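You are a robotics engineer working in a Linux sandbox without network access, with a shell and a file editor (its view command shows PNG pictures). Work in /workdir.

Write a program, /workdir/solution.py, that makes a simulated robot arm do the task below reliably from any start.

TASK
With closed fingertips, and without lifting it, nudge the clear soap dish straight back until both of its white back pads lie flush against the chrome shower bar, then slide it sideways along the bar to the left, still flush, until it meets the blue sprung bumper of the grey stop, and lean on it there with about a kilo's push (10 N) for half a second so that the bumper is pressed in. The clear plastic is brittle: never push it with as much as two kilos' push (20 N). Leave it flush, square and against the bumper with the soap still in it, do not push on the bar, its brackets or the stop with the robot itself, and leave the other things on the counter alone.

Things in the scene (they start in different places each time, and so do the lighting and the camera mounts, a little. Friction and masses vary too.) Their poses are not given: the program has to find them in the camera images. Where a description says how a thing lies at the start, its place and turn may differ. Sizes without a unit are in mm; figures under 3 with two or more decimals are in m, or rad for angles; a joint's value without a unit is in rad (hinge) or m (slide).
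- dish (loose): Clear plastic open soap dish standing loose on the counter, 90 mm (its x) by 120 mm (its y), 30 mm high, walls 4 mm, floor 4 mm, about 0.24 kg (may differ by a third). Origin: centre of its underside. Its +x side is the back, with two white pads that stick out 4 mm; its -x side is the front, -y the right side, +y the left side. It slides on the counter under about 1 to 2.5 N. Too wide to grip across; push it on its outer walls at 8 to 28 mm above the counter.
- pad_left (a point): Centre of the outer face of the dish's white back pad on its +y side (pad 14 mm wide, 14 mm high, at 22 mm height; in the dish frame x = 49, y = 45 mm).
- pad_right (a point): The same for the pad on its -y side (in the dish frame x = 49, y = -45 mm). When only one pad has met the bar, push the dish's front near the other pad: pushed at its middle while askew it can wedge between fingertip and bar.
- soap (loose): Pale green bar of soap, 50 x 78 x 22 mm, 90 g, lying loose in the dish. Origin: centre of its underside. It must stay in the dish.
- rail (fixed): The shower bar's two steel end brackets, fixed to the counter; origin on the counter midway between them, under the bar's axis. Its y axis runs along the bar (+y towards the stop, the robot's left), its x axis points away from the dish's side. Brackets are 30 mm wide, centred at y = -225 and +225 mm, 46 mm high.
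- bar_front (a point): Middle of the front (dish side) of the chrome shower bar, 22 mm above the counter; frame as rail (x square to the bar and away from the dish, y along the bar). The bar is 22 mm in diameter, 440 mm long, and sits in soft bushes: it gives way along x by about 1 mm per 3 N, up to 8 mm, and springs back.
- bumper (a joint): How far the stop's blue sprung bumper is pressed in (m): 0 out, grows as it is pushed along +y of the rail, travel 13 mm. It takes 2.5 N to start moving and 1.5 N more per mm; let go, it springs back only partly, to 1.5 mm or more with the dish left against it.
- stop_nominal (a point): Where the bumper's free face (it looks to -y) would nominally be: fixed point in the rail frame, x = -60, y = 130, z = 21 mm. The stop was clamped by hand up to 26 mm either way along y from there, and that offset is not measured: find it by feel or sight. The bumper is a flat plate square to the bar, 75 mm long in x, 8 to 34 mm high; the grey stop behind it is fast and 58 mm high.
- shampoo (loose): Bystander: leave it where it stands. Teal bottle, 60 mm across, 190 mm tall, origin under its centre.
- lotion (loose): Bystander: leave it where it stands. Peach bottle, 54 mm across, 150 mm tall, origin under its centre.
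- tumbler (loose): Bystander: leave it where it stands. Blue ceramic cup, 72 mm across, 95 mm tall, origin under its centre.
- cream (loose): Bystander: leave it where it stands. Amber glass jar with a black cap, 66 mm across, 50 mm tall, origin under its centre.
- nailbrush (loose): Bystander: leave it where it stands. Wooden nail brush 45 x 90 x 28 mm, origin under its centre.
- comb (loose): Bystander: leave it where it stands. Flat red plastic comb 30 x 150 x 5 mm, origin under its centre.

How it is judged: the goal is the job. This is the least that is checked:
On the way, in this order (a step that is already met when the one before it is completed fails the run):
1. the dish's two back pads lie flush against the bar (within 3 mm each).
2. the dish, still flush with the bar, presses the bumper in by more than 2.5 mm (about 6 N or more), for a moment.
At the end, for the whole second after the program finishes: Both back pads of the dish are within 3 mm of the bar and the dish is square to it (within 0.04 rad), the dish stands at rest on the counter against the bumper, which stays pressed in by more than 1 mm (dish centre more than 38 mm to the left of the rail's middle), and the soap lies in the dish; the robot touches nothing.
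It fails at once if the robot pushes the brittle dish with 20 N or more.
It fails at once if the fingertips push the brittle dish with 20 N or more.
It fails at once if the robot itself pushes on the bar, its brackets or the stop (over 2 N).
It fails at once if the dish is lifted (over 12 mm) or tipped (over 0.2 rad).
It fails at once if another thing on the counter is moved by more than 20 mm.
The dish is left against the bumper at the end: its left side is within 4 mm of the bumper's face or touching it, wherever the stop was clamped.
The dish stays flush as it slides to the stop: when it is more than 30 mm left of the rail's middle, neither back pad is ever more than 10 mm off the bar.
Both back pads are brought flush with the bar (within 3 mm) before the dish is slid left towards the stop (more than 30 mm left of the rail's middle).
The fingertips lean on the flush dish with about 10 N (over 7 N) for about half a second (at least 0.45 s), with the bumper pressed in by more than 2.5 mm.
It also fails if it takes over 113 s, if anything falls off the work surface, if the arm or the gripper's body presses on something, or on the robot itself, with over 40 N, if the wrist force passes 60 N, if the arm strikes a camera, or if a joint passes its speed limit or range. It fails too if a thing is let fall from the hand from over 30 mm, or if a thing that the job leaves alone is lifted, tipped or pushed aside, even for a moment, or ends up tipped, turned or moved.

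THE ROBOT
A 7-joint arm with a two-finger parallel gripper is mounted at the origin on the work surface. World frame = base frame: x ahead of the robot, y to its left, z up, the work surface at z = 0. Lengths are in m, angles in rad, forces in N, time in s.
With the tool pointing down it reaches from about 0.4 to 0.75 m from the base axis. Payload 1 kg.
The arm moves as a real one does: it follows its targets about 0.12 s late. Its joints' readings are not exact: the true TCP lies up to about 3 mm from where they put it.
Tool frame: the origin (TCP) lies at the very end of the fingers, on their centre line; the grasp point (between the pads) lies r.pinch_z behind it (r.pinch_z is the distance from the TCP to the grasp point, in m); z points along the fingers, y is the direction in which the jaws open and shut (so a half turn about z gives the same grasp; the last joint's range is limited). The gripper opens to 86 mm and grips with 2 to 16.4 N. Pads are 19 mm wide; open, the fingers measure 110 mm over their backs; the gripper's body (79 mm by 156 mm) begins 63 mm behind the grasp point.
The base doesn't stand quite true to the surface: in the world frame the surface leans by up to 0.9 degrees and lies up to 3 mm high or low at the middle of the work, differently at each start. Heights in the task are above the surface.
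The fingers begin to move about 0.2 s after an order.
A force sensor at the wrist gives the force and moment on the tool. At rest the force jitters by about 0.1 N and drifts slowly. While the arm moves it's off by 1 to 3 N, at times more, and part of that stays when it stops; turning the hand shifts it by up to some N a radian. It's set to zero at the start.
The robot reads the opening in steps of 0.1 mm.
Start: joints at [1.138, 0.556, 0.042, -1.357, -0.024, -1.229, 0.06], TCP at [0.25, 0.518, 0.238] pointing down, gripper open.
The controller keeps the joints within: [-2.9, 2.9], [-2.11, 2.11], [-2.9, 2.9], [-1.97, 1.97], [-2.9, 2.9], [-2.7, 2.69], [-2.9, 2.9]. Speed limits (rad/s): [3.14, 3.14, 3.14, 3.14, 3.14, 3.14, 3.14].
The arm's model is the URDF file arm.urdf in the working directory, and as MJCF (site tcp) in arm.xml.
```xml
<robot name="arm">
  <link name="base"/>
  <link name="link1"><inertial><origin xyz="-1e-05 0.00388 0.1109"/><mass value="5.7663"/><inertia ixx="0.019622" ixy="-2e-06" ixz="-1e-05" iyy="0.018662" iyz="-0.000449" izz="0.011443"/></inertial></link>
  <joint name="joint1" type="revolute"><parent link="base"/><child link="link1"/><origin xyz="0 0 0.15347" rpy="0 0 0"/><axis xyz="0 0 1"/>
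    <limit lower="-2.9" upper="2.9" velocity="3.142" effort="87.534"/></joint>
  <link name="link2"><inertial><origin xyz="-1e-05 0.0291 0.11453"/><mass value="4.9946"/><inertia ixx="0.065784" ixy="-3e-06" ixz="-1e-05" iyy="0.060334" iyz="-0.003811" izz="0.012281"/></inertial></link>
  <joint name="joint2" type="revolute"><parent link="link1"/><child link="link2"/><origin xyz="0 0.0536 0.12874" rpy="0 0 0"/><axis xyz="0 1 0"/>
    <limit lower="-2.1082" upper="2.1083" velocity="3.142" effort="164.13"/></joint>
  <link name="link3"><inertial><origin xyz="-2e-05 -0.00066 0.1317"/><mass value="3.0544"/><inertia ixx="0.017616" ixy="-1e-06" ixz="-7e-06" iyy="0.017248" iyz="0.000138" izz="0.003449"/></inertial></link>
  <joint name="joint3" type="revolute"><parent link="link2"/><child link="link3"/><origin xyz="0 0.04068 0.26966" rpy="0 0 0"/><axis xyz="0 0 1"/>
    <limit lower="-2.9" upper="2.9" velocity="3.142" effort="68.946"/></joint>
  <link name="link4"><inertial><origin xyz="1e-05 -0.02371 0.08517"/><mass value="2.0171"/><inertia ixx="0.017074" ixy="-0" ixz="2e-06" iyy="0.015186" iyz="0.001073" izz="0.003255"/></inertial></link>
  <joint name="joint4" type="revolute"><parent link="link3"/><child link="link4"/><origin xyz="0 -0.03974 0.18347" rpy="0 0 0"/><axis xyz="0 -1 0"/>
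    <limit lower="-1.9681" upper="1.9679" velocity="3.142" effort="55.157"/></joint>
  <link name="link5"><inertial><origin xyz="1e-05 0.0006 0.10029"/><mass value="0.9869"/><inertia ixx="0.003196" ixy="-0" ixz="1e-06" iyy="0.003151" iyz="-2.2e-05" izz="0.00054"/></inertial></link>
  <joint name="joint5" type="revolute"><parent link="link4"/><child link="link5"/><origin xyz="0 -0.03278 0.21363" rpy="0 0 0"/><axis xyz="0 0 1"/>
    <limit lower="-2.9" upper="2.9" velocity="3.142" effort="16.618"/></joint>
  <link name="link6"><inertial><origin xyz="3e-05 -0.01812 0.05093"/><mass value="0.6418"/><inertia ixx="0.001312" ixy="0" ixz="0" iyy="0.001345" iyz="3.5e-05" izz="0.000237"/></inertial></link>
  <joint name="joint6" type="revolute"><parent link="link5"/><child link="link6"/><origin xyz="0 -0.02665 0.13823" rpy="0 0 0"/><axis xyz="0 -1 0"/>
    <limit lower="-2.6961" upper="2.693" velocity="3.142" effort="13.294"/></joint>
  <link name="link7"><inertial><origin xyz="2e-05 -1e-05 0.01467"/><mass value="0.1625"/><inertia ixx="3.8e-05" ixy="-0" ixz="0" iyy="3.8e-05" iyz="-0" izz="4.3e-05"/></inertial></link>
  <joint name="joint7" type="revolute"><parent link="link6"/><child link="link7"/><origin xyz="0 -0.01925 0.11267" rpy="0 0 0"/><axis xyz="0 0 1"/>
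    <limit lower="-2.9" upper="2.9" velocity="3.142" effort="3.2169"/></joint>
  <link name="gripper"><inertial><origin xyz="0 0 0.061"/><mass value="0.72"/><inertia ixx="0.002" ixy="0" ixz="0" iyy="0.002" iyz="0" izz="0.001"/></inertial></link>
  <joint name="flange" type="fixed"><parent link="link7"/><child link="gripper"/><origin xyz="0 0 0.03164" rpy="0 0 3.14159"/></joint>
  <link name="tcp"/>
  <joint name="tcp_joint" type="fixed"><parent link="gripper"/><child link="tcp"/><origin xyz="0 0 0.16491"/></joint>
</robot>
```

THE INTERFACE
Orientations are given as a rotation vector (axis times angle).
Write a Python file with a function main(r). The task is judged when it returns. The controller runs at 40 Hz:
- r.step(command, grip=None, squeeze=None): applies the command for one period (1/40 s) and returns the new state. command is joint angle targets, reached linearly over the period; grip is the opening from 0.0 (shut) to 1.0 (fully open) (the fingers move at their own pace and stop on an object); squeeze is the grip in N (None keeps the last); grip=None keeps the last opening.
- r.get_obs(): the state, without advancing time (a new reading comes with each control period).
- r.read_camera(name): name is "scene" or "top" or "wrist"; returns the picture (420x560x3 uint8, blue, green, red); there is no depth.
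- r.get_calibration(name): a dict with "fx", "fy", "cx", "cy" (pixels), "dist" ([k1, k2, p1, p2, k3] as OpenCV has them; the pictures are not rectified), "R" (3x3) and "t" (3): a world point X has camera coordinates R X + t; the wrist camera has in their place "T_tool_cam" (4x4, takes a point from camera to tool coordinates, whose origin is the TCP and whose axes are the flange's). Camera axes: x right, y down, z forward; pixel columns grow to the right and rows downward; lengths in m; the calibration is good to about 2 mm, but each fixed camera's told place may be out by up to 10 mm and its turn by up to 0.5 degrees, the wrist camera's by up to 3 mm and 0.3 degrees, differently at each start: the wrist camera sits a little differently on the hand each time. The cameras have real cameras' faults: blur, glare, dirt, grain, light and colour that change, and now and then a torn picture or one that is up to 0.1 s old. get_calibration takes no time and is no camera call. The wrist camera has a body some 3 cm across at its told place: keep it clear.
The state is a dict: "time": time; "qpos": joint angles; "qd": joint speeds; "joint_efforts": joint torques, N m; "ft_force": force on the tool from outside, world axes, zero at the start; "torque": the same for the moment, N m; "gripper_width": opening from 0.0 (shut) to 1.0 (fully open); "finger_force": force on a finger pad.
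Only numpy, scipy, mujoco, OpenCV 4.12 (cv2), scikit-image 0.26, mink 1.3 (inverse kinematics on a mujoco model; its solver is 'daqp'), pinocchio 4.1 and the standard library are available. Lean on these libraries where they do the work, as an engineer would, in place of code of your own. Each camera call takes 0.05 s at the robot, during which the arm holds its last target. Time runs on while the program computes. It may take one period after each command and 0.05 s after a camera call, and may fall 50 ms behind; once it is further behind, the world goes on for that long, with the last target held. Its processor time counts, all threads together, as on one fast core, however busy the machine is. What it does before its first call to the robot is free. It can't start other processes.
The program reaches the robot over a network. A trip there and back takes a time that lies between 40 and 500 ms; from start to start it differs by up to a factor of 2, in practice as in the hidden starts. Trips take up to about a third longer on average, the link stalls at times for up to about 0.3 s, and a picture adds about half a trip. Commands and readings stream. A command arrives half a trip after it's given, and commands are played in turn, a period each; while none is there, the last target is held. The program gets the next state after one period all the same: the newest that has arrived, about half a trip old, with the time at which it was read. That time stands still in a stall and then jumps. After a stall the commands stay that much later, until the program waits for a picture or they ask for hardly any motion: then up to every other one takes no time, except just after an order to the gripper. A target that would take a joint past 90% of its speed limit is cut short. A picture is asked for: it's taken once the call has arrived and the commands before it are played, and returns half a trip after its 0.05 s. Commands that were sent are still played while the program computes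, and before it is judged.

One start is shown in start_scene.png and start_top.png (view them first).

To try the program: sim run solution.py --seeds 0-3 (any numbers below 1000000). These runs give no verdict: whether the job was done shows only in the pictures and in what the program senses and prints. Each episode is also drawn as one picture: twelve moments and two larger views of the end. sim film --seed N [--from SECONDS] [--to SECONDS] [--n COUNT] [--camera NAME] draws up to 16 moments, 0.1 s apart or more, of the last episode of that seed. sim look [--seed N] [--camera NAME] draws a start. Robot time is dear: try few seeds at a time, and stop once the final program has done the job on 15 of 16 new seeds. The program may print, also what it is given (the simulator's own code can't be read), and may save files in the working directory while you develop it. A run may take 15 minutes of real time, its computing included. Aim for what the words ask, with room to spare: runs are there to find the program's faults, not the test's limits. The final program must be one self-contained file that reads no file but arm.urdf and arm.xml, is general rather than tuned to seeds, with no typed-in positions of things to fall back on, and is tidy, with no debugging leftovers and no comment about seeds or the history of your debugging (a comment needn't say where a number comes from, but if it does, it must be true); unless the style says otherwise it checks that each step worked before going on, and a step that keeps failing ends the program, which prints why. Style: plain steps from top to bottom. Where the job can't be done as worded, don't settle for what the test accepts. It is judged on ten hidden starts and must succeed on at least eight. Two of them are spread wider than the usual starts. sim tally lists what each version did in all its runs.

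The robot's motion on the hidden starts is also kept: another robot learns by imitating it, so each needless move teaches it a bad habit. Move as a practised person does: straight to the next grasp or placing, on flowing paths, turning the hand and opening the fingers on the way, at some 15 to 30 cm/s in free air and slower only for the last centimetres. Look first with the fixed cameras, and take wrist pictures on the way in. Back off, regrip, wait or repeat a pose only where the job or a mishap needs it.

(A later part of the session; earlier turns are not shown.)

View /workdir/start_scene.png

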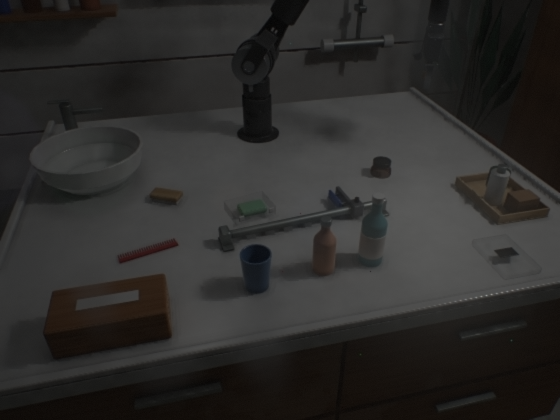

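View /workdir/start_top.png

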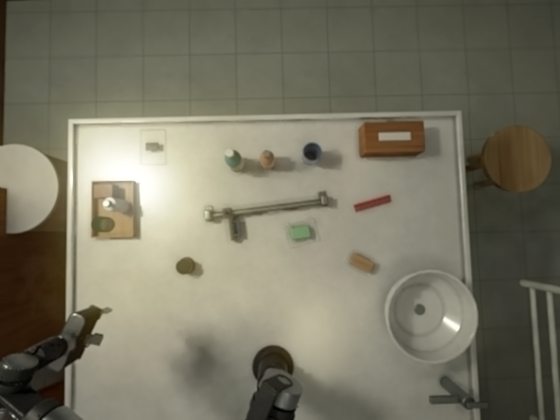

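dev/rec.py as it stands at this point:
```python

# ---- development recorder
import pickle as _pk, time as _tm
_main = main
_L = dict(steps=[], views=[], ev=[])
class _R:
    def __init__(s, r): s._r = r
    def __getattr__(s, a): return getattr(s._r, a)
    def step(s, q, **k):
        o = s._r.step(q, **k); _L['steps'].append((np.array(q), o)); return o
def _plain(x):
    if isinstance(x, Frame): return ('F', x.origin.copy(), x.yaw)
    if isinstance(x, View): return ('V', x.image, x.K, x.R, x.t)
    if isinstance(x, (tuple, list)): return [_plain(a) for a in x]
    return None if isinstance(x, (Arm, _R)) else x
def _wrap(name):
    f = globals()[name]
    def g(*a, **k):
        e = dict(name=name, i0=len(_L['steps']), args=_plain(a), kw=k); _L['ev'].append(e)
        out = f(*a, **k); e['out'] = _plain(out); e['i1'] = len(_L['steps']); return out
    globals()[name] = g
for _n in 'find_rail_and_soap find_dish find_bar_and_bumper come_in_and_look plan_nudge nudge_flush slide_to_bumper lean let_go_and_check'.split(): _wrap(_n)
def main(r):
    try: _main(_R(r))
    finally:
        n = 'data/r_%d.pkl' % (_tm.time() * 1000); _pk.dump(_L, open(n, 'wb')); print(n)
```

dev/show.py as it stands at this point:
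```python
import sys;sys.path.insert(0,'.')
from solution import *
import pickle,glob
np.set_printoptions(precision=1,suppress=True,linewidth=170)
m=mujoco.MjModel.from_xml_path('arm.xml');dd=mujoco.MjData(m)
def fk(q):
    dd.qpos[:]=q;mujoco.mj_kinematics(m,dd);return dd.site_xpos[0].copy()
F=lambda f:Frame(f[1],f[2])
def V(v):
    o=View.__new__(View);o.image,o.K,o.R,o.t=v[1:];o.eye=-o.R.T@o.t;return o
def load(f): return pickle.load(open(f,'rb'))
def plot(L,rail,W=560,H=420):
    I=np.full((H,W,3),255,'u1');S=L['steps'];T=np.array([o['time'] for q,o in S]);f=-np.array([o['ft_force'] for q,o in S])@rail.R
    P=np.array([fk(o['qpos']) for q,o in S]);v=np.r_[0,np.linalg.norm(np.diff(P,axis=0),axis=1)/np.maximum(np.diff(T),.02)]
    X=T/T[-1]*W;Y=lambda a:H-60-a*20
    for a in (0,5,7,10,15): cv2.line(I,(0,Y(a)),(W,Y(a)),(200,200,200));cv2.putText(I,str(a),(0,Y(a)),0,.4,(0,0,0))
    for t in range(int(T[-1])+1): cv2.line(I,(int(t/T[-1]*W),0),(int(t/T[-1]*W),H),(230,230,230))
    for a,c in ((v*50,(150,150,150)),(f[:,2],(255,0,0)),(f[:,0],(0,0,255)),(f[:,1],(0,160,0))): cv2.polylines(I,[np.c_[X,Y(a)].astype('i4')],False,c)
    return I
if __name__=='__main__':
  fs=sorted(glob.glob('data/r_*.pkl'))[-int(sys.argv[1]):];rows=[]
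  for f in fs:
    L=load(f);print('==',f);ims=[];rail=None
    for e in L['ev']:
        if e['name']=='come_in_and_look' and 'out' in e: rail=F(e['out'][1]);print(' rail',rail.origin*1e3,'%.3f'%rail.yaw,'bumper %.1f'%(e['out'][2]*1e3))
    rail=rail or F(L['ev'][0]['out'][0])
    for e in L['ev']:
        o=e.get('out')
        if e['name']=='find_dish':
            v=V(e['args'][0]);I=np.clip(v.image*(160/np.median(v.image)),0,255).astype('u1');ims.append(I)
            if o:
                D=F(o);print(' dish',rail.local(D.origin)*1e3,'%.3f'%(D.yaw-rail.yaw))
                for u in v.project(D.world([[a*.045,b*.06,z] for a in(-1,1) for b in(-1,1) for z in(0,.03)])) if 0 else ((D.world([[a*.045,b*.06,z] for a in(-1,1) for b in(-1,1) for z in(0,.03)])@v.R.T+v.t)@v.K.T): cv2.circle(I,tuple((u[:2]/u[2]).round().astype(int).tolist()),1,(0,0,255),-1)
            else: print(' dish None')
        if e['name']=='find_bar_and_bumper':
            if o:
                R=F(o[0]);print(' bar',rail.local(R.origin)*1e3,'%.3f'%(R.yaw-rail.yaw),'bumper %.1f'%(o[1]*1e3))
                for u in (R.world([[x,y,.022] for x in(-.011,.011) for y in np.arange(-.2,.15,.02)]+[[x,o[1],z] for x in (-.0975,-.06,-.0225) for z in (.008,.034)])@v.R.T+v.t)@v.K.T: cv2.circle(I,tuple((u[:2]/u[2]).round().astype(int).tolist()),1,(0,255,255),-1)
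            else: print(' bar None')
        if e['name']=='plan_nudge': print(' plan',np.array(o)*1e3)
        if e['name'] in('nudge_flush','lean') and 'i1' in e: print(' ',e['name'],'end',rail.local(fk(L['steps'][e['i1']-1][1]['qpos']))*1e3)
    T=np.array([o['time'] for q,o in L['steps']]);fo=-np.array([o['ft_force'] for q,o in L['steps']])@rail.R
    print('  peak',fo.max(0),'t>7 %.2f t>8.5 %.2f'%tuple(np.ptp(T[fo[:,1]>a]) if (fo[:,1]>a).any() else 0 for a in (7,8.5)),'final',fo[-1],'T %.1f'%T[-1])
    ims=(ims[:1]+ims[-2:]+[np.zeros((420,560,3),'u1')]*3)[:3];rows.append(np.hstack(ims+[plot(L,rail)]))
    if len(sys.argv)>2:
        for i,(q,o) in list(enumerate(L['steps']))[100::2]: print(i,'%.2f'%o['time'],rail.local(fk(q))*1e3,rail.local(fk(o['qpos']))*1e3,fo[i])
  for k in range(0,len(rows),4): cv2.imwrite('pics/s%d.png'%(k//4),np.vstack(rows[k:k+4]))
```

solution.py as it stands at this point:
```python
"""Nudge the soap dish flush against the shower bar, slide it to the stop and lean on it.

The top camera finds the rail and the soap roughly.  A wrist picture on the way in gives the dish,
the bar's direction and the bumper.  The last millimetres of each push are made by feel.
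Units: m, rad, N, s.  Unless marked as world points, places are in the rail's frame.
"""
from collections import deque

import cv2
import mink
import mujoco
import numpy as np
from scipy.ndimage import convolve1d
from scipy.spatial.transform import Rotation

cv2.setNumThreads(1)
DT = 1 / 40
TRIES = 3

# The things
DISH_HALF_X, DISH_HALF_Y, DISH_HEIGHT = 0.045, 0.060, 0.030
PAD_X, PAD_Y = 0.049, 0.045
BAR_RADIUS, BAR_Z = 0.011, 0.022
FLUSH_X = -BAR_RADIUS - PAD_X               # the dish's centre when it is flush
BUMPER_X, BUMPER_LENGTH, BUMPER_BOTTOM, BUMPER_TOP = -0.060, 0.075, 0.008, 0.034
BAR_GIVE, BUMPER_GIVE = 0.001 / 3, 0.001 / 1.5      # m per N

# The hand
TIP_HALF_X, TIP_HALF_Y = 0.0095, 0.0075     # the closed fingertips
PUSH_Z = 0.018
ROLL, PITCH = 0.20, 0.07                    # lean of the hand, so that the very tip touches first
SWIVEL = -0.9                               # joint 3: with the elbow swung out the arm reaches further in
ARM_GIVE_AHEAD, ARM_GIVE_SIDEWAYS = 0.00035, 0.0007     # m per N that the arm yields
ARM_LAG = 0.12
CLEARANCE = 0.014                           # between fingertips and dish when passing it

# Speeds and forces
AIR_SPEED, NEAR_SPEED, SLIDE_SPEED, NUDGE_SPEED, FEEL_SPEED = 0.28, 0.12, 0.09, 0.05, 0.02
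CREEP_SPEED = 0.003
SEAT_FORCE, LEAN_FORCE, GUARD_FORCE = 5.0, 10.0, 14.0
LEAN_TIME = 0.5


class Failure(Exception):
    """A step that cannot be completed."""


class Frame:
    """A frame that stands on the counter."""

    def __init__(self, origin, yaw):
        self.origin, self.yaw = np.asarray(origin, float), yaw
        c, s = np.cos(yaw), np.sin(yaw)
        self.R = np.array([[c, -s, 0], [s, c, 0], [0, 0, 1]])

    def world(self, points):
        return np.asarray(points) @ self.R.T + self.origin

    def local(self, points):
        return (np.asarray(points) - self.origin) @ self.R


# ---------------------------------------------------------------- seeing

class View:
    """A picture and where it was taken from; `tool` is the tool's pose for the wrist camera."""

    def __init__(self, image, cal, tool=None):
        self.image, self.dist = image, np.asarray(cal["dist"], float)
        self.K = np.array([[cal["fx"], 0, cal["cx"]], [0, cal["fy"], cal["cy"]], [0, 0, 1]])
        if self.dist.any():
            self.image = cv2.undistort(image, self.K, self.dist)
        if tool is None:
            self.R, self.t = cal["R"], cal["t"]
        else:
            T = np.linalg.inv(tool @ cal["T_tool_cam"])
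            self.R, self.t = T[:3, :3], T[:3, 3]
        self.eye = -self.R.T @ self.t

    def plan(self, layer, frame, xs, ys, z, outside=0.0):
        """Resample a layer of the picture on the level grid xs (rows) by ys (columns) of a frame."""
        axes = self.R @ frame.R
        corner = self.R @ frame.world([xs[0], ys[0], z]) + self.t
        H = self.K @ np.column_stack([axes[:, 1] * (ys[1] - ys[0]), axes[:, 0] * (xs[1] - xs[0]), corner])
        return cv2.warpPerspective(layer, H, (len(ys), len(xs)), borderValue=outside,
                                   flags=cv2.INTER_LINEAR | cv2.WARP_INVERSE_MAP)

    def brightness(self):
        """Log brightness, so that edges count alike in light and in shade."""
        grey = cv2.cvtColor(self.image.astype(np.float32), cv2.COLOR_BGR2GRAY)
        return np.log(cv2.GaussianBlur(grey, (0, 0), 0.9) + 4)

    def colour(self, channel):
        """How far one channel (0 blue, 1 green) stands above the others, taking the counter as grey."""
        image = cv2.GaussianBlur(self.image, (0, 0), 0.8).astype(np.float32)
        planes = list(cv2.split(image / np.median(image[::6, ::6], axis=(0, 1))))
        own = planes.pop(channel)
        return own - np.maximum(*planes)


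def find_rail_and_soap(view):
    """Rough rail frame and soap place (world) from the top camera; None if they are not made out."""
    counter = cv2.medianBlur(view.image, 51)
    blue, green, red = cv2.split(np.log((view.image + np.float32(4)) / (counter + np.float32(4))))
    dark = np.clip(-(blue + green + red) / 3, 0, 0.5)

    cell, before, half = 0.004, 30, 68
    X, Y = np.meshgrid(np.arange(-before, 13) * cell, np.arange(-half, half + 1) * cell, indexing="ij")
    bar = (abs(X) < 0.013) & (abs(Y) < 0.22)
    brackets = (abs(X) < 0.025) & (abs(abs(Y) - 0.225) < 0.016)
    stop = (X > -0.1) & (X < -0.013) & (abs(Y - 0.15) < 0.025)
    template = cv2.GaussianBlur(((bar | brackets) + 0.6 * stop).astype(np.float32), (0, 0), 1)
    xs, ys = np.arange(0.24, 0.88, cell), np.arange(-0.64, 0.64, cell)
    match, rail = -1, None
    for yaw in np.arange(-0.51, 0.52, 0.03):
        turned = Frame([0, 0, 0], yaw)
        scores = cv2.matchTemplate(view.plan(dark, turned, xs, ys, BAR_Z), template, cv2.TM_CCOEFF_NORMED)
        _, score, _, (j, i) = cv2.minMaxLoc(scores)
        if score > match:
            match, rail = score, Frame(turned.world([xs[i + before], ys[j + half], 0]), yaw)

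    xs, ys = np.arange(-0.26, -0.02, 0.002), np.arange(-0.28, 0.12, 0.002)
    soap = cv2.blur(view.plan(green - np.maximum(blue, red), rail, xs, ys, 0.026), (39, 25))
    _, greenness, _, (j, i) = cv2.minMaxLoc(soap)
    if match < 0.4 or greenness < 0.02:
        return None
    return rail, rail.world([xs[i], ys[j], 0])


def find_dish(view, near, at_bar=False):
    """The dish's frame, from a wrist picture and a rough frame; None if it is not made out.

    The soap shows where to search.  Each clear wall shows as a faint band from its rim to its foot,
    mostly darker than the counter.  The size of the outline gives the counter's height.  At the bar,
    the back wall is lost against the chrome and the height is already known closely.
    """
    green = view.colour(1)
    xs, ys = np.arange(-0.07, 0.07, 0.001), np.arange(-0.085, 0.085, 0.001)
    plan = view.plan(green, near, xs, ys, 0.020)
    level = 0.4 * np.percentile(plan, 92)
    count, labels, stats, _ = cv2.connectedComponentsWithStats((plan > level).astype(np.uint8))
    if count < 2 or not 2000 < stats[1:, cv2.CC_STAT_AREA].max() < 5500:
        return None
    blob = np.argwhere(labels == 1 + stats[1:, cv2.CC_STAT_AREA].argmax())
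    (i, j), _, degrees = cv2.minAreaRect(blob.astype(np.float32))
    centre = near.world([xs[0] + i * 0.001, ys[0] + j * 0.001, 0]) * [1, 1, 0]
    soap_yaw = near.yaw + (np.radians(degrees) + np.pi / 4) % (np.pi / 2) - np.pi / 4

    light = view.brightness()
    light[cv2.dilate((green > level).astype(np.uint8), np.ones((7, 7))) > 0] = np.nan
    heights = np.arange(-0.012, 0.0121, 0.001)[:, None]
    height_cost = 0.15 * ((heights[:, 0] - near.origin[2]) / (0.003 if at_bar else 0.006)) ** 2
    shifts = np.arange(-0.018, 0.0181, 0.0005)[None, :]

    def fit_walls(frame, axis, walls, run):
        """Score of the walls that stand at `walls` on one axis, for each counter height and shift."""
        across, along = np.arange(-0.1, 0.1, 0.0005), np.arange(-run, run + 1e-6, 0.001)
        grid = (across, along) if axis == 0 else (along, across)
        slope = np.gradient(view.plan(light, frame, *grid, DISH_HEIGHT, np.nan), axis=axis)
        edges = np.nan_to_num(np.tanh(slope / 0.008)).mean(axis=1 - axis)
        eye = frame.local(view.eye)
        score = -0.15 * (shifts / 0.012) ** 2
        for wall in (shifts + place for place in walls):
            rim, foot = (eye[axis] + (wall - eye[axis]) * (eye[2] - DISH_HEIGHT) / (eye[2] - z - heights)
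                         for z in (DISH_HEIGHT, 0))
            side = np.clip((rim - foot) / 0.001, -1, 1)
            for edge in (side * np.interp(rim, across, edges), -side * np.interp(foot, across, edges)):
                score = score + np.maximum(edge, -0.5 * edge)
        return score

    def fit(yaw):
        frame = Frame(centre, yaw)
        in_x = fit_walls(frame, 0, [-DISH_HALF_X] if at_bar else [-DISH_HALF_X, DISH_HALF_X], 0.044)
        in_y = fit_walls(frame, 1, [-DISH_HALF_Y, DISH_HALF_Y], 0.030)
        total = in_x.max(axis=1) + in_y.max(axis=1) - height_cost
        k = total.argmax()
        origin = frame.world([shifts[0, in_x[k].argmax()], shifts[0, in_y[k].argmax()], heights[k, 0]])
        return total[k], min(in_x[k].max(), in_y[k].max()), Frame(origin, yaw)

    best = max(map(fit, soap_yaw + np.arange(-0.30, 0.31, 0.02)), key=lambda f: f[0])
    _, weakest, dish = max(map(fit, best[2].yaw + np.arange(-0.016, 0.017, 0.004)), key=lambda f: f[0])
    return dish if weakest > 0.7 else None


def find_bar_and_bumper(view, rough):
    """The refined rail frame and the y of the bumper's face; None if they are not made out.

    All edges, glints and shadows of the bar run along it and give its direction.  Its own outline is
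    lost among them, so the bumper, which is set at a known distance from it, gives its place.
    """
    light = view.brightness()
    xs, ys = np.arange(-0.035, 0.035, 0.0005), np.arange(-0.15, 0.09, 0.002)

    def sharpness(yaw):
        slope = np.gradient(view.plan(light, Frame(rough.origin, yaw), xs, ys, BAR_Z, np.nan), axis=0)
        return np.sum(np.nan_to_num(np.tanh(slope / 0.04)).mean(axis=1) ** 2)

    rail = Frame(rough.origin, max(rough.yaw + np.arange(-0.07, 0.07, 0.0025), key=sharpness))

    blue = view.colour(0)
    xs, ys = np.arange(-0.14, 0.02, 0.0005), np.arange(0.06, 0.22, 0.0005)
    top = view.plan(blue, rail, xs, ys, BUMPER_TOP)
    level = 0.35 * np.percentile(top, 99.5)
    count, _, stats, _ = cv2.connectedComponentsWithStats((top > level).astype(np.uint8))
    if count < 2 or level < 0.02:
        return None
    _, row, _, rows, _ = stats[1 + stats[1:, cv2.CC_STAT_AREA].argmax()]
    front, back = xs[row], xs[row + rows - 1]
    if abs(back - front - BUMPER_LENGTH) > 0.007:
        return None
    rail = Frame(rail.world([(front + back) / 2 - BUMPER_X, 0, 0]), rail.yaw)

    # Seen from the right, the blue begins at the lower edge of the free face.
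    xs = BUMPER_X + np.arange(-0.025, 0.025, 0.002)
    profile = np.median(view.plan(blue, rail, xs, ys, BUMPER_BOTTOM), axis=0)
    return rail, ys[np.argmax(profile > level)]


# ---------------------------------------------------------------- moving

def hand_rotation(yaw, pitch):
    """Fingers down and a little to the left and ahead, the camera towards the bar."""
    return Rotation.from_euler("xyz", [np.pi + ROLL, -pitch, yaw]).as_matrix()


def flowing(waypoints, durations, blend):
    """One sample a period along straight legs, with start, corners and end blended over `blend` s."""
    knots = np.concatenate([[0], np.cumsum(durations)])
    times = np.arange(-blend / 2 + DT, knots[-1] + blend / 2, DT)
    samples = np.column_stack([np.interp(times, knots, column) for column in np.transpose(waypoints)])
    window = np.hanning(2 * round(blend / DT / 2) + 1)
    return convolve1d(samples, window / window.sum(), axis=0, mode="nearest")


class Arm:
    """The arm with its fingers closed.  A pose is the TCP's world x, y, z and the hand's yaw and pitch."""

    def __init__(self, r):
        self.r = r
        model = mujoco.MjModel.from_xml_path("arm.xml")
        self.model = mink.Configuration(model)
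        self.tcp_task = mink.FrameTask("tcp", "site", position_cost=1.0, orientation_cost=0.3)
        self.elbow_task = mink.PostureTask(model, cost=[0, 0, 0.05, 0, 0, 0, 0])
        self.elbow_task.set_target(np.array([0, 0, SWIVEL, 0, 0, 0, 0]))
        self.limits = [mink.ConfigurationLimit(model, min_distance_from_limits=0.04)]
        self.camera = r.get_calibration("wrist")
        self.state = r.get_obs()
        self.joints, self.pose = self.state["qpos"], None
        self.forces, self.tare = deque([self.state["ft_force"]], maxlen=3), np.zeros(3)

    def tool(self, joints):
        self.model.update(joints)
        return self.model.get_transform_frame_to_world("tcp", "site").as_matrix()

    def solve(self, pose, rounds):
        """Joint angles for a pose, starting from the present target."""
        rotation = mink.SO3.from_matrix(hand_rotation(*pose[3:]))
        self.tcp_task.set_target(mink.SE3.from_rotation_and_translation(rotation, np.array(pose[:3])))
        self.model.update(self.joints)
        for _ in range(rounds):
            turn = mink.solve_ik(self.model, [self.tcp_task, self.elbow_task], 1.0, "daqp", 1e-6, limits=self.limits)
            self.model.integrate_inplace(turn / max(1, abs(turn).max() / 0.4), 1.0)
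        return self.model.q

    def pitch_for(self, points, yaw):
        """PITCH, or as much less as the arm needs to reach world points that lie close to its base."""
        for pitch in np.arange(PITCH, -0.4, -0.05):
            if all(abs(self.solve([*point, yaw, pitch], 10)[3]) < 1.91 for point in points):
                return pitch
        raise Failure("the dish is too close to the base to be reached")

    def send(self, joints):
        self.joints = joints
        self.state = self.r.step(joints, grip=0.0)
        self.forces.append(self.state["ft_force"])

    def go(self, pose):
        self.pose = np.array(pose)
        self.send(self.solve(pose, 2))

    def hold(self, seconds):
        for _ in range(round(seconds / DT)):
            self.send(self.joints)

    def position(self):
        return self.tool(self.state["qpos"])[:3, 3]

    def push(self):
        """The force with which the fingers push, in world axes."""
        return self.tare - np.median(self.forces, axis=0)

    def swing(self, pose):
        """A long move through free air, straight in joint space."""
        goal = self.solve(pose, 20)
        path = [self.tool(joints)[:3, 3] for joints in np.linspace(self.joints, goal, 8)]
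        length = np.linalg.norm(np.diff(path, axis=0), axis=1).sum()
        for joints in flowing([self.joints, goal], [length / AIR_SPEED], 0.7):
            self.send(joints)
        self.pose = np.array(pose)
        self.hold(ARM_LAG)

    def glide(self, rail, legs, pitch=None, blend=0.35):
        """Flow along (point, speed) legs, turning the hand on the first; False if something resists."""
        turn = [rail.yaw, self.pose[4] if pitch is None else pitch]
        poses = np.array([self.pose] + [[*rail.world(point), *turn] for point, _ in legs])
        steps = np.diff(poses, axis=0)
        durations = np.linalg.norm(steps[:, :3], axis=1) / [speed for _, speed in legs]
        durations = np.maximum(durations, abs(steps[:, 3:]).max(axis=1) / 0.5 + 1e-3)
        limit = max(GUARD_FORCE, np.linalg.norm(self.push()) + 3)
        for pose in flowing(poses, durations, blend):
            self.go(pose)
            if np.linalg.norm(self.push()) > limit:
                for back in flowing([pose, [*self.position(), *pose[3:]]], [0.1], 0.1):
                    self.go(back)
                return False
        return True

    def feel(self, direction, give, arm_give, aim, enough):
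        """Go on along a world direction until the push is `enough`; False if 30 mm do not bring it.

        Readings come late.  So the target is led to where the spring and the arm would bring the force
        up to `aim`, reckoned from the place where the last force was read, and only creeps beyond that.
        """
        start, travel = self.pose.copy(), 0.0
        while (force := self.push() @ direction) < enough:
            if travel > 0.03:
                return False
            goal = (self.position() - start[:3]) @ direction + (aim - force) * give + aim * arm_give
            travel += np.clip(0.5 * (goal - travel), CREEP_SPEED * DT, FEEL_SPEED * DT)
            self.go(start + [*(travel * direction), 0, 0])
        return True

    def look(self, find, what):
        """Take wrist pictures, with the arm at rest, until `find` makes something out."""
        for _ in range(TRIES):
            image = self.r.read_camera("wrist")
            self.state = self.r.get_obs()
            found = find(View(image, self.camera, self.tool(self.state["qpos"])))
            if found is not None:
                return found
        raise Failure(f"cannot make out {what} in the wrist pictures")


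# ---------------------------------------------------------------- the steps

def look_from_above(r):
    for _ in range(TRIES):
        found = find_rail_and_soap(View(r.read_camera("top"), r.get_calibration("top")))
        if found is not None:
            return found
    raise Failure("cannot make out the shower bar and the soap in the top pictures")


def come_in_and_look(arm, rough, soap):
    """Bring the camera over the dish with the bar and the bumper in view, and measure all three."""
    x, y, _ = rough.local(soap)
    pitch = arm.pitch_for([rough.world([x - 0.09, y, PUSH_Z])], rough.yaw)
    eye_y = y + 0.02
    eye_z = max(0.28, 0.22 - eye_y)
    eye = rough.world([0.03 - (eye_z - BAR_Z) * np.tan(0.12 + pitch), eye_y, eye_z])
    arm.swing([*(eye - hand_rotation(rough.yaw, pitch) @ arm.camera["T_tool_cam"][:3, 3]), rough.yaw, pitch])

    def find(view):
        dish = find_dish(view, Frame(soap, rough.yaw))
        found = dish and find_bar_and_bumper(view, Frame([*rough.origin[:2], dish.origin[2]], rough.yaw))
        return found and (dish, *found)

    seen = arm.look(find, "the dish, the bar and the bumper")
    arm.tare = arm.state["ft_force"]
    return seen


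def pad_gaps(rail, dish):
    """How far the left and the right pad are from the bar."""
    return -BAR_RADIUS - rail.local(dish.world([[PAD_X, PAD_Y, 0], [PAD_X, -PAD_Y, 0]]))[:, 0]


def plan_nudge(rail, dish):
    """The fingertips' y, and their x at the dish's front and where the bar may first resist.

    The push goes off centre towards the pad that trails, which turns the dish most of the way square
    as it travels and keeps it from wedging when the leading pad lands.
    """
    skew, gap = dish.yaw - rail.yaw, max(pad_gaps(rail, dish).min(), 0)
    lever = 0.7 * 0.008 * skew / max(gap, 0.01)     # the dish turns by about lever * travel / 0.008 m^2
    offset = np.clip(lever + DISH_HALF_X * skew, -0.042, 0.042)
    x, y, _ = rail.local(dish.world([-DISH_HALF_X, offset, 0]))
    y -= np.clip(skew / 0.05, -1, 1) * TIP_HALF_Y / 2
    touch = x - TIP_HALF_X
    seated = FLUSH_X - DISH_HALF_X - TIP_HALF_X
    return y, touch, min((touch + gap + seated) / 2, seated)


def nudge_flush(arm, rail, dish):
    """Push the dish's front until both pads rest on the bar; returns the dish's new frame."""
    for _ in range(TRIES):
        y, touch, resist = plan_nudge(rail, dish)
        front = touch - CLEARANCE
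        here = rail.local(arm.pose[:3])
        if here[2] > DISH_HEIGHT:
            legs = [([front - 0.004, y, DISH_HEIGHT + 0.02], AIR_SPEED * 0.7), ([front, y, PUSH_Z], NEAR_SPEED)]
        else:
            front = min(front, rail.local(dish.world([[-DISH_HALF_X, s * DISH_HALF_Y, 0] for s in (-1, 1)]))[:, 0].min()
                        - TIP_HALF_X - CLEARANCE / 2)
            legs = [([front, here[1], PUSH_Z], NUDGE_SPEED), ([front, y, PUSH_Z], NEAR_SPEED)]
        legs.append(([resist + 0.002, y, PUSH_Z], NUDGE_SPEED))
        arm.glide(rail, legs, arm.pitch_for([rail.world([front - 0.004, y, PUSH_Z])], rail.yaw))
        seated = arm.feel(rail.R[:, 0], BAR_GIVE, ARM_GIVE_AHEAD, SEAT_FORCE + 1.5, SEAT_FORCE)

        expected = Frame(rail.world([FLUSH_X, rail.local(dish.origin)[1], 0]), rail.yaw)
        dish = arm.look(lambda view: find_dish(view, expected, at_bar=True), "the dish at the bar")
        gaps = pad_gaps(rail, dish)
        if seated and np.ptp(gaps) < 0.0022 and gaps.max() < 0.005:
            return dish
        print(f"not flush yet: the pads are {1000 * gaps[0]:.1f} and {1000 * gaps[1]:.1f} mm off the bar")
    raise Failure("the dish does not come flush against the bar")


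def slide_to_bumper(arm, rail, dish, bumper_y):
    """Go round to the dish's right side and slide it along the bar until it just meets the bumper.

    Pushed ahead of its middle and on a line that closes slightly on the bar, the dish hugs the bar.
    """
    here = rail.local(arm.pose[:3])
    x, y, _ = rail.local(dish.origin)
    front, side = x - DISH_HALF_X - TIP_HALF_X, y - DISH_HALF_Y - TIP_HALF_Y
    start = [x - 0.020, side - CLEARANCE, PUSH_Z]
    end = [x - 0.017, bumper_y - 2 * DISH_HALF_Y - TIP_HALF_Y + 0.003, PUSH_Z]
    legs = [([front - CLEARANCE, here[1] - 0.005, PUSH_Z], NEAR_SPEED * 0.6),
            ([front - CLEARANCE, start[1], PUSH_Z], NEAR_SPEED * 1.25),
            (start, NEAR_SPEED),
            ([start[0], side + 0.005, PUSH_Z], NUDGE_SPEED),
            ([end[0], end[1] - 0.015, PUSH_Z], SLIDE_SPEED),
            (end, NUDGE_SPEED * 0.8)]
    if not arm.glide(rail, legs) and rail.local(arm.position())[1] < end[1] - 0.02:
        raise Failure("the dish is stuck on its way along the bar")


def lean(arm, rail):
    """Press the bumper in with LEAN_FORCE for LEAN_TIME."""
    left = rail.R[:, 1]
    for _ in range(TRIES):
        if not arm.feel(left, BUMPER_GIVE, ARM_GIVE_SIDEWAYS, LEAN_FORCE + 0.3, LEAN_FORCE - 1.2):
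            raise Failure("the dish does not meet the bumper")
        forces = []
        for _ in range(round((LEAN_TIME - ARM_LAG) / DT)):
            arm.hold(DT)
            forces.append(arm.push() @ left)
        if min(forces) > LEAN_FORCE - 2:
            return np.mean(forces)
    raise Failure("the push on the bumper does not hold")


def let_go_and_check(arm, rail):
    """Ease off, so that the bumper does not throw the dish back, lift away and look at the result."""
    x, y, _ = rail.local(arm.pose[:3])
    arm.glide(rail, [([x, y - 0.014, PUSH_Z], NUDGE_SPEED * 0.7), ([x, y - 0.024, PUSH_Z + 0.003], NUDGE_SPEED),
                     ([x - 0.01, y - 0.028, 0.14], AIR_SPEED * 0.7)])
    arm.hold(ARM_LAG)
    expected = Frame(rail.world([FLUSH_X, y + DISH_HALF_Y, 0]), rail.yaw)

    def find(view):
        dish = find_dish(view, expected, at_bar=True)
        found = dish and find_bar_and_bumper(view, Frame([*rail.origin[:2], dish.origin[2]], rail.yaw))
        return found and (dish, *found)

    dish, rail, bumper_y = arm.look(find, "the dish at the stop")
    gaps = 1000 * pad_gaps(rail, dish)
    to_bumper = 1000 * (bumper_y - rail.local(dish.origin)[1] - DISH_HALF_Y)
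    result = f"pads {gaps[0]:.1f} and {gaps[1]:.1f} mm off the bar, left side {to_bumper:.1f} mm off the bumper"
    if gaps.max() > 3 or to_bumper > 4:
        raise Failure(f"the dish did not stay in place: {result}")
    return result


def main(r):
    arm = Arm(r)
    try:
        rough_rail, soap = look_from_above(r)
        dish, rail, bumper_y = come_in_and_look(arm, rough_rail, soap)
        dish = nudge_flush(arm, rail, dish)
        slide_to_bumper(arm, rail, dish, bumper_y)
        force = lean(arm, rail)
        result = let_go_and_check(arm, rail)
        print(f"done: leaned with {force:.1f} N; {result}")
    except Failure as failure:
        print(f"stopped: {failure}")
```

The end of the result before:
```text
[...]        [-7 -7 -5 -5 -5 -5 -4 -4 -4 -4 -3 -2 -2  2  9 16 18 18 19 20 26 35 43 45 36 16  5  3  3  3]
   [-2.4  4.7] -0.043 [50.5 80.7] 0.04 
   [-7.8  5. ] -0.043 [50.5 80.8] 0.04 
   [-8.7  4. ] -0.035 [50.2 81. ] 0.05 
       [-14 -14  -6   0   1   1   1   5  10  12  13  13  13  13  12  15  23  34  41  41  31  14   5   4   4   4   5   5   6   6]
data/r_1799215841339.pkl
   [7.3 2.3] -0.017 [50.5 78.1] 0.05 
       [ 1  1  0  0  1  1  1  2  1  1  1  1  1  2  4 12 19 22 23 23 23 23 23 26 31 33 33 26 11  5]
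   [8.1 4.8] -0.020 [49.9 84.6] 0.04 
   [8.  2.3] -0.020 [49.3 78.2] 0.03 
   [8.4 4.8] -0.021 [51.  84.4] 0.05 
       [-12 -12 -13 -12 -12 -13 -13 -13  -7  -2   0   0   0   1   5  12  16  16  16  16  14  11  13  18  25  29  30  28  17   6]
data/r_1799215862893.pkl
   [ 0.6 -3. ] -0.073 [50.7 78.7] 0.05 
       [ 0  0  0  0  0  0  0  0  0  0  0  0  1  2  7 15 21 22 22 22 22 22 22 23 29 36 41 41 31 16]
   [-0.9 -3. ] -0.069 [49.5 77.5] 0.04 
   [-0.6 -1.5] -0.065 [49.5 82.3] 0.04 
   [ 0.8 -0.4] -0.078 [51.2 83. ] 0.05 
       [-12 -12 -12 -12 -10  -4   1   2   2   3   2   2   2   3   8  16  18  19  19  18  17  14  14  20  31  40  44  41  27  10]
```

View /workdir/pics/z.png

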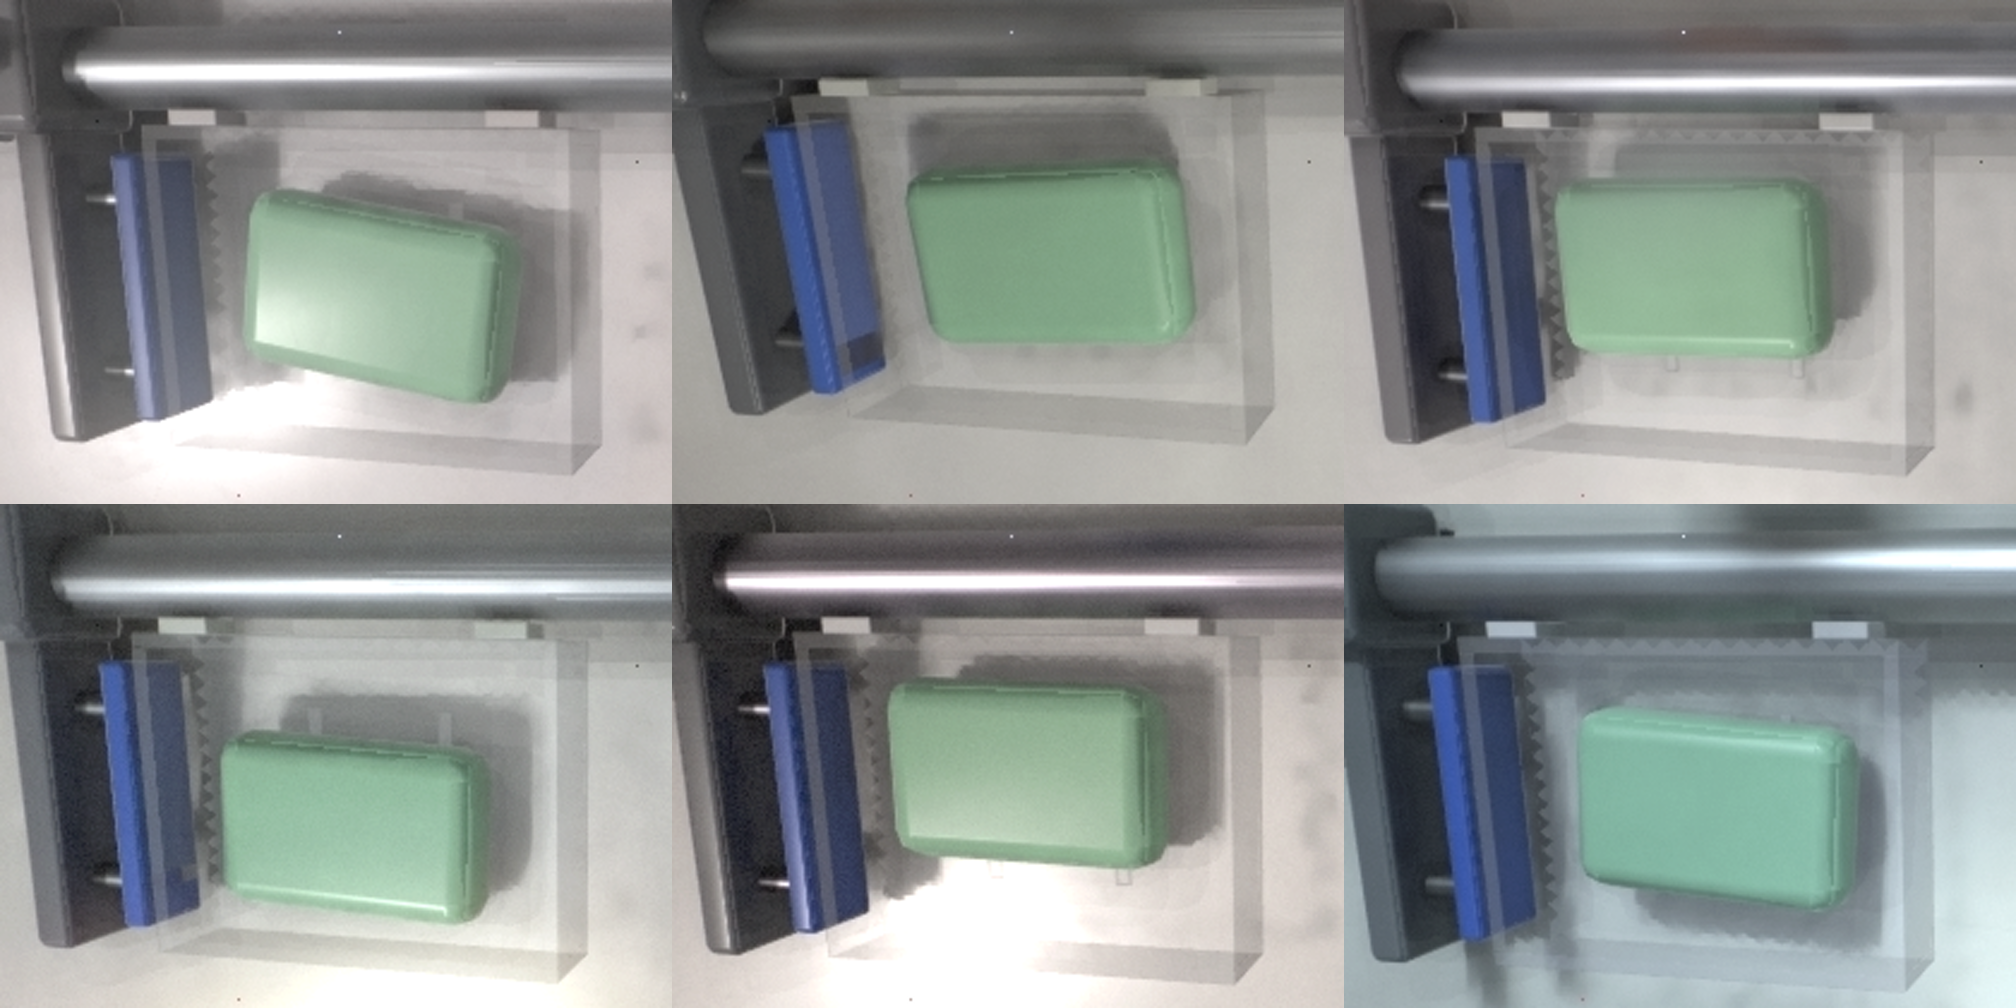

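```bash
cd /workdir; python3 - <<'E'
s=open('solution.py').read()
def rep(a,b):
    global s
    assert s.count(a)==1,a
    s=s.replace(a,b)
def between(a,b,new):
    global s
    i=s.index(a);j=s.index(b);s=s[:i]+new+s[j:]
between("def find_dish(","def find_bar_and_bumper",'''def largest_patch(mask):
    """Row and column indices of the largest connected patch of a mask."""
    count, labels, stats, _ = cv2.connectedComponentsWithStats(mask.astype(np.uint8))
    return np.argwhere(labels == (1 + stats[1:, cv2.CC_STAT_AREA].argmax() if count > 1 else -1))


def find_soap(view, near):
    """The soap's frame and its pixels, from a wrist picture and a rough frame; None if it is not there."""
    green, cell = view.colour(1), 0.0005
    xs, ys = np.arange(-0.07, 0.07, cell), np.arange(-0.085, 0.085, cell)
    plan = view.plan(green, near, xs, ys, SOAP_Z)
    level = 0.4 * np.percentile(plan, 92)
    patch = largest_patch(plan > level)
    if not 0.6 < len(patch) * cell ** 2 / SOAP_AREA < 1.4:
        return None
    (i, j), _, degrees = cv2.minAreaRect(patch.astype(np.float32))
    turn = (np.radians(degrees) + np.pi / 4) % (np.pi / 2) - np.pi / 4
    return Frame(near.world([xs[0] + i * cell, ys[0] + j * cell, 0]), near.yaw + turn), green > level


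def fit_dish(view, soap_pixels, guess, doubt, back_wall):
    """The dish's frame near a guess, and how clearly the fainter pair of walls shows.

    Each clear wall shows as a faint band from its rim to its foot, mostly darker than the counter.
    The size of the outline gives the counter's height.  `doubt` is that of the guess's place, height
    and yaw.
    """
    light = view.brightness()
    light[cv2.dilate(soap_pixels.astype(np.uint8), np.ones((7, 7))) > 0] = np.nan
    shifts = np.arange(-0.018, 0.0181, 0.0005)[None, :]
    lifts = np.arange(-0.012, 0.0121, 0.001)[:, None]
    across = np.arange(-0.1, 0.1, 0.0005)

    def fit_walls(frame, axis, walls, run):
        """Score of the walls that stand at `walls` on one axis, for each lift and shift."""
        along = np.arange(-run, run + 1e-6, 0.001)
        grid = (across, along) if axis == 0 else (along, across)
        slope = np.gradient(view.plan(light, frame, *grid, DISH_HEIGHT, np.nan), axis=axis)
        edges = np.nan_to_num(np.tanh(slope / 0.008)).mean(axis=1 - axis)
        eye = frame.local(view.eye)
        score = -0.15 * (shifts / doubt[0]) ** 2
        for wall in walls:
            rim, foot = (eye[axis] + (wall + shifts - eye[axis]) * (eye[2] - DISH_HEIGHT) / (eye[2] - z - lifts)
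                         for z in (DISH_HEIGHT, 0))
            side = np.clip((rim - foot) / 0.001, -1, 1)
            for edge in (side * np.interp(rim, across, edges), -side * np.interp(foot, across, edges)):
                score = score + np.maximum(edge, -0.5 * edge)
        return score

    def fit(turn):
        frame = Frame(guess.origin, guess.yaw + turn)
        in_x = fit_walls(frame, 0, [-DISH_HALF_X, DISH_HALF_X] if back_wall else [-DISH_HALF_X], 0.044)
        in_y = fit_walls(frame, 1, [-DISH_HALF_Y, DISH_HALF_Y], 0.030)
        total = in_x.max(axis=1) + in_y.max(axis=1) - 0.15 * ((lifts[:, 0] / doubt[1]) ** 2 + (turn / doubt[2]) ** 2)
        k = total.argmax()
        origin = frame.world([shifts[0, in_x[k].argmax()], shifts[0, in_y[k].argmax()], lifts[k, 0]])
        return total[k], turn, Frame(origin, frame.yaw), min(in_x[k].max(), in_y[k].max())

    turn = max(map(fit, np.arange(-doubt[2], doubt[2] + 1e-6, 0.02)))[1]
    return max(map(fit, turn + np.arange(-0.016, 0.017, 0.004)))[2:]


def find_dish(view, near):
    """The dish's frame and the soap's frame within it, at first sight; None if they are not made out."""
    found = find_soap(view, near)
    if found is None:
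        return None
    soap, pixels = found
    dish, clarity = fit_dish(view, pixels, soap, (0.012, 0.006, 0.30), back_wall=True)
    found = find_soap(view, dish)
    if found is None or clarity < 0.9:
        return None
    return dish, Frame(dish.local(found[0].origin), found[0].yaw - dish.yaw)


def follow_dish(view, near, soap_in_dish):
    """The dish's frame at the bar, where its back wall is lost against the chrome; None if not seen.

    The soap rides along in the dish and so tells where it is, even if glare hides the walls.
    """
    found = find_soap(view, near)
    if found is None:
        return None
    soap, pixels = found
    guess = Frame(soap.origin, soap.yaw - soap_in_dish.yaw)
    guess = Frame(guess.world(-soap_in_dish.origin), guess.yaw)
    return fit_dish(view, pixels, guess, (0.002, 0.003, 0.02), back_wall=False)[0]


''')
between("    blue = view.colour(0)","# ---------------------------------------------------------------- moving",'''    blue = view.colour(0)
    xs, ys = np.arange(-0.14, 0.02, 0.0005), np.arange(0.06, 0.22, 0.0005)
    plan = view.plan(blue, rail, xs, ys, BUMPER_TOP)
    patch = largest_patch(plan > max(0.35 * np.percentile(plan, 99.5), 0.02))
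    if len(patch) == 0:
        return None
    top = xs[patch[ys[patch[:, 1]] > ys[patch[:, 1].max()] - 0.006, 0]]
    if abs(np.ptp(top) - BUMPER_LENGTH) > 0.007:
        return None
    rail = Frame(rail.world([(top.min() + top.max()) / 2 - BUMPER_X, 0, 0]), rail.yaw)

    # Seen from the right, the blue runs from the bright top down to the lower edge of the free face.
    xs = BUMPER_X + np.arange(-0.025, 0.025, 0.002)
    profile = np.median(view.plan(blue, rail, xs, ys, BUMPER_BOTTOM), axis=0)
    outside = np.flatnonzero(profile[:profile.argmax()] < 0.22 * profile.max())
    return (rail, ys[outside[-1]]) if len(outside) else None


''')
rep("BAR_RADIUS, BAR_Z =","DISH_DRAG_RADIUS = 0.044                    # how far from the dish's centre the counter's friction acts\nSOAP_AREA, SOAP_Z = 0.050 * 0.078, 0.018\nBAR_RADIUS, BAR_Z =")
between("    def look(self","# ---------------------------------------------------------------- the steps",'''    def look(self, find, what, dodge=None):
        """Take wrist pictures until `find` makes something out; `dodge` moves the hand between them."""
        for attempt in range(TRIES):
            if attempt and dodge:
                dodge()
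            image = self.r.read_camera("wrist")
            self.state = self.r.get_obs()
            found = find(View(image, self.camera, self.tool(self.state["qpos"])))
            if found is not None:
                return found
        raise Failure(f"cannot make out {what} in the wrist pictures")


''')
between("def come_in_and_look","def pad_gaps",'''def come_in_and_look(arm, rough, soap):
    """Bring the camera over the dish with the bar and the bumper in view, and measure all three."""
    x, y, _ = rough.local(soap)
    pitch = arm.pitch_for([rough.world([x - 0.09, y, PUSH_Z])], rough.yaw)
    eye_y = y + 0.015
    eye_z = max(0.29, 0.23 - eye_y)
    eye = rough.world([0.035 - (eye_z - BAR_Z) * np.tan(0.12 + pitch), eye_y, eye_z])
    arm.swing([*(eye - hand_rotation(rough.yaw, pitch) @ arm.camera["T_tool_cam"][:3, 3]), rough.yaw, pitch])

    def find(view):
        found = find_dish(view, Frame(soap, rough.yaw))
        beside = found and find_bar_and_bumper(view, Frame([*rough.origin[:2], found[0].origin[2]], rough.yaw))
        return beside and (*found, *beside)

    def dodge_glare():
        arm.glide(rough, [(rough.local(arm.pose[:3]) + [0.04, 0, 0.025], NEAR_SPEED)])
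        arm.hold(2 * ARM_LAG)

    seen = arm.look(find, "the dish, the bar and the bumper", dodge_glare)
    arm.tare = arm.state["ft_force"]
    return seen


''')
between("def plan_nudge","def nudge_flush",'''def plan_nudge(rail, dish):
    """The fingertips' y, and their x at the dish's front and where the bar may first resist.

    The push goes off centre towards the pad that trails, by as much as turns the dish nearly square on
    its way.  The leading pad then still lands first, and the dish swings flush about it without wedging.
    """
    skew = dish.yaw - rail.yaw
    side, seated = np.sign(skew), FLUSH_X - DISH_HALF_X - TIP_HALF_X
    offsets = np.linspace(0, 0.042, 43)
    spots = rail.local(dish.world([[-DISH_HALF_X, side * offset, 0] for offset in offsets]))
    travel = np.maximum(seated + TIP_HALF_X - spots[:, 0], 0)
    turns = travel * (offsets - DISH_HALF_X * abs(skew) / 2) / (DISH_DRAG_RADIUS ** 2 + DISH_HALF_X ** 2 + offsets ** 2)
    k = min(np.searchsorted(np.maximum.accumulate(turns), 0.88 * abs(skew)), len(offsets) - 1)

    # It is the outer corner of the fingertips that pushes.
    y = spots[k, 1] - side * min(TIP_HALF_Y, offsets[k])
    touch = spots[k, 0] - TIP_HALF_X
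    swing = 1.6 * max(abs(skew) - turns[k], 0) * (PAD_Y + offsets[k])
    return y, touch, max(seated - swing, min(touch, seated))


''')
rep("def nudge_flush(arm, rail, dish):","def nudge_flush(arm, rail, dish, soap_in_dish):")
rep("find_dish(view, expected, at_bar=True), \"the","follow_dish(view, expected, soap_in_dish), \"the")
rep("dish = find_dish(view, expected, at_bar=True)","dish = follow_dish(view, expected, soap_in_dish)")
rep("def let_go_and_check(arm, rail):","def let_go_and_check(arm, rail, soap_in_dish):")
rep("dish, rail, bumper_y = come_in","dish, soap_in_dish, rail, bumper_y = come_in")
rep("nudge_flush(arm, rail, dish)\n","nudge_flush(arm, rail, dish, soap_in_dish)\n")
rep("let_go_and_check(arm, rail)\n","let_go_and_check(arm, rail, soap_in_dish)\n")
rep("LEAN_TIME = 0.5\n","LEAN_TIME = 0.5\nEASE_OFF_TIME = 0.22                        # the push outlasts the order to let go by at least this long\n")
rep("(LEAN_TIME - ARM_LAG)","(LEAN_TIME - EASE_OFF_TIME)")
rep("LEAN_FORCE + 0.3, LEAN_FORCE - 1.2","LEAN_FORCE + 0.5, LEAN_FORCE - 1")
rep("gaps.max() < 0.005","gaps.max() < 0.004")
open('solution.py','w').write(s)
s=open('dev/rec.py').read();open('dev/rec.py','w').write(s.replace("find_dish find","find_dish follow_dish find"))
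s=open('dev/show.py').read()
s=s.replace("rail=F(e['out'][1]);print(' rail',rail.origin*1e3,'%.3f'%rail.yaw,'bumper %.1f'%(e['out'][2]*1e3))","rail=F(e['out'][-2]);print(' rail',rail.origin*1e3,'%.3f'%rail.yaw,'bumper %.1f'%(e['out'][-1]*1e3))")
s=s.replace("if e['name']=='find_dish':","if e['name'] in('find_dish','follow_dish'):").replace("D=F(o);","D=F(o if o[0]=='F' else o[0]);")
open('dev/show.py','w').write(s)
E
cat > dev/t6.py <<'E'
import sys;sys.path.insert(0,'dev')
from show import *
import solution,time
_f=solution.fit_dish
def fd(*a,**k):
    o=_f(*a,**k);fd.c=o[1];return o
solution.fit_dish=fd
for f in sorted(glob.glob('data/r_*.pkl'))[int(sys.argv[1]):]:
    L=load(f);print(f);rough,soap=L['ev'][0]['out'];rough=F(rough);S=None
    for e in L['ev']:
        if e['name'] in('find_dish','follow_dish'):
            v=V(e['args'][0]);t=time.time()
            if S is None:
                o=find_dish(v,F(e['args'][1]))
                if o is None: print('  A none',fd.c);continue
                D,S=o;rail,b=find_bar_and_bumper(v,Frame([*rough.origin[:2],D.origin[2]],rough.yaw));print('  bumper %.1f z %.0f'%(b*1e3,D.origin[2]*1e3),'soap',S.origin*1e3,'%.3f'%S.yaw,'plan',np.array(plan_nudge(rail,D))*1e3)
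            else: D=follow_dish(v,F(e['args'][1]),S)
            print('   ',rail.local(D.origin)*1e3,'%.3f clar %.2f t %.2f'%(D.yaw-rail.yaw,fd.c,time.time()-t))
    if e['name']=='find_bar_and_bumper':
        r2,b=find_bar_and_bumper(v,Frame([*rail.origin[:2],D.origin[2]],rail.yaw));print('    final',pad_gaps(r2,D)*1e3,'%.1f'%((b-r2.local(D.origin)[1]-.06)*1e3),'bumper %.1f'%(b*1e3))
E
python3 dev/t6.py 2
```

```text
data/r_1799215755772.pkl
  bumper 144.0 z 3 soap [-0.6  0.5  0. ] -0.153 plan [ -65.  -158.2 -118.2]
    [-95.2 -49.4   0. ] -0.280 clar 3.49 t 0.13
    [-59.7 -33.1  -1. ] 0.007 clar 1.64 t 0.03
    [-59.5  86.5   3. ] 0.001 clar 1.88 t 0.03
    final [0.4 0.8] -0.8 bumper 146.0
data/r_1799215757945.pkl
  bumper 115.5 z -1 soap [ 2.1 -1.9  0. ] 0.053 plan [-101.6 -156.3 -118.8]
    [ -93.5 -117.5    0. ] 0.274 clar 3.36 t 0.08
    [ -57.  -127.9    0. ] 0.008 clar 1.50 t 0.02
    [-59.4  59.9   1. ] 0.006 clar 1.87 t 0.02
    final [0.1 0. ] -1.2 bumper 119.0
data/r_1799215758405.pkl
  bumper 134.0 z 3 soap [7.2 5.3 0. ] 0.032 plan [ -62.8 -168.7 -114.5]
    [-114.  -65.    0.] -0.048 clar 2.61 t 0.09
    [-57.5 -62.2   0. ] -0.007 clar 1.00 t 0.03
    [-59.6  75.7   4. ] -0.002 clar 1.83 t 0.03
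    final [-0.   0.3] -0.4 bumper 135.5
data/r_1799215812871.pkl
  bumper 138.0 z 4 soap [7.4 5.3 0. ] 0.115 plan [ -87.2 -149.2 -114.7]
    [-94.7 -86.1   0. ] 0.024 clar 3.04 t 0.11
    [-58.2 -86.4   1. ] 0.001 clar 0.56 t 0.03
    [-58.1 -86.4   1. ] -0.004 clar 0.54 t 0.03
    [-58.1 -86.4   1. ] -0.001 clar 0.55 t 0.03
data/r_1799215819616.pkl
  bumper 115.5 z 4 soap [-6.7  4.4  0. ] -0.051 plan [ -62.  -163.2 -114.6]
    [-108.6  -60.6    0. ] 0.030 clar 2.24 t 0.12
    [-59.1 -60.1  -1. ] 0.004 clar 0.78 t 0.02
    [-59.8 -61.4   0. ] -0.010 clar 0.78 t 0.02
    [-62.   58.6   1. ] -0.007 clar 1.86 t 0.02
    final [0.9 1.8] 1.2 bumper 120.0
data/r_1799215841339.pkl
  bumper 130.0 z 0 soap [7.9 2.5 0. ] -0.020 plan [ -78.2 -167.9 -118.2]
    [-107.9  -71.7    0. ] -0.271 clar 3.20 t 0.07
    [-63.  -53.4   0. ] 0.106 clar 1.70 t 0.02
    [-57.9 -55.3   0. ] 0.009 clar 1.53 t 0.02
    [-61.1  71.8  -2. ] 0.016 clar 1.97 t 0.02
    final [1. 0.] 3.9 bumper 136.0
data/r_1799215862893.pkl
  bumper 139.0 z 1 soap [ 0.7 -2.9  0. ] -0.068 plan [-108.8 -153.  -116.6]
    [ -95.1 -115.8    0. ] 0.181 clar 1.66 t 0.07
    [ -60.3 -126.5    3. ] -0.067 clar 0.84 t 0.02
    [ -56.6 -126.5    4. ] 0.008 clar 1.28 t 0.02
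    [-61.4  78.6   0. ] 0.009 clar 1.40 t 0.02
    final [1.4 1.3] 3.9 bumper 143.0
```

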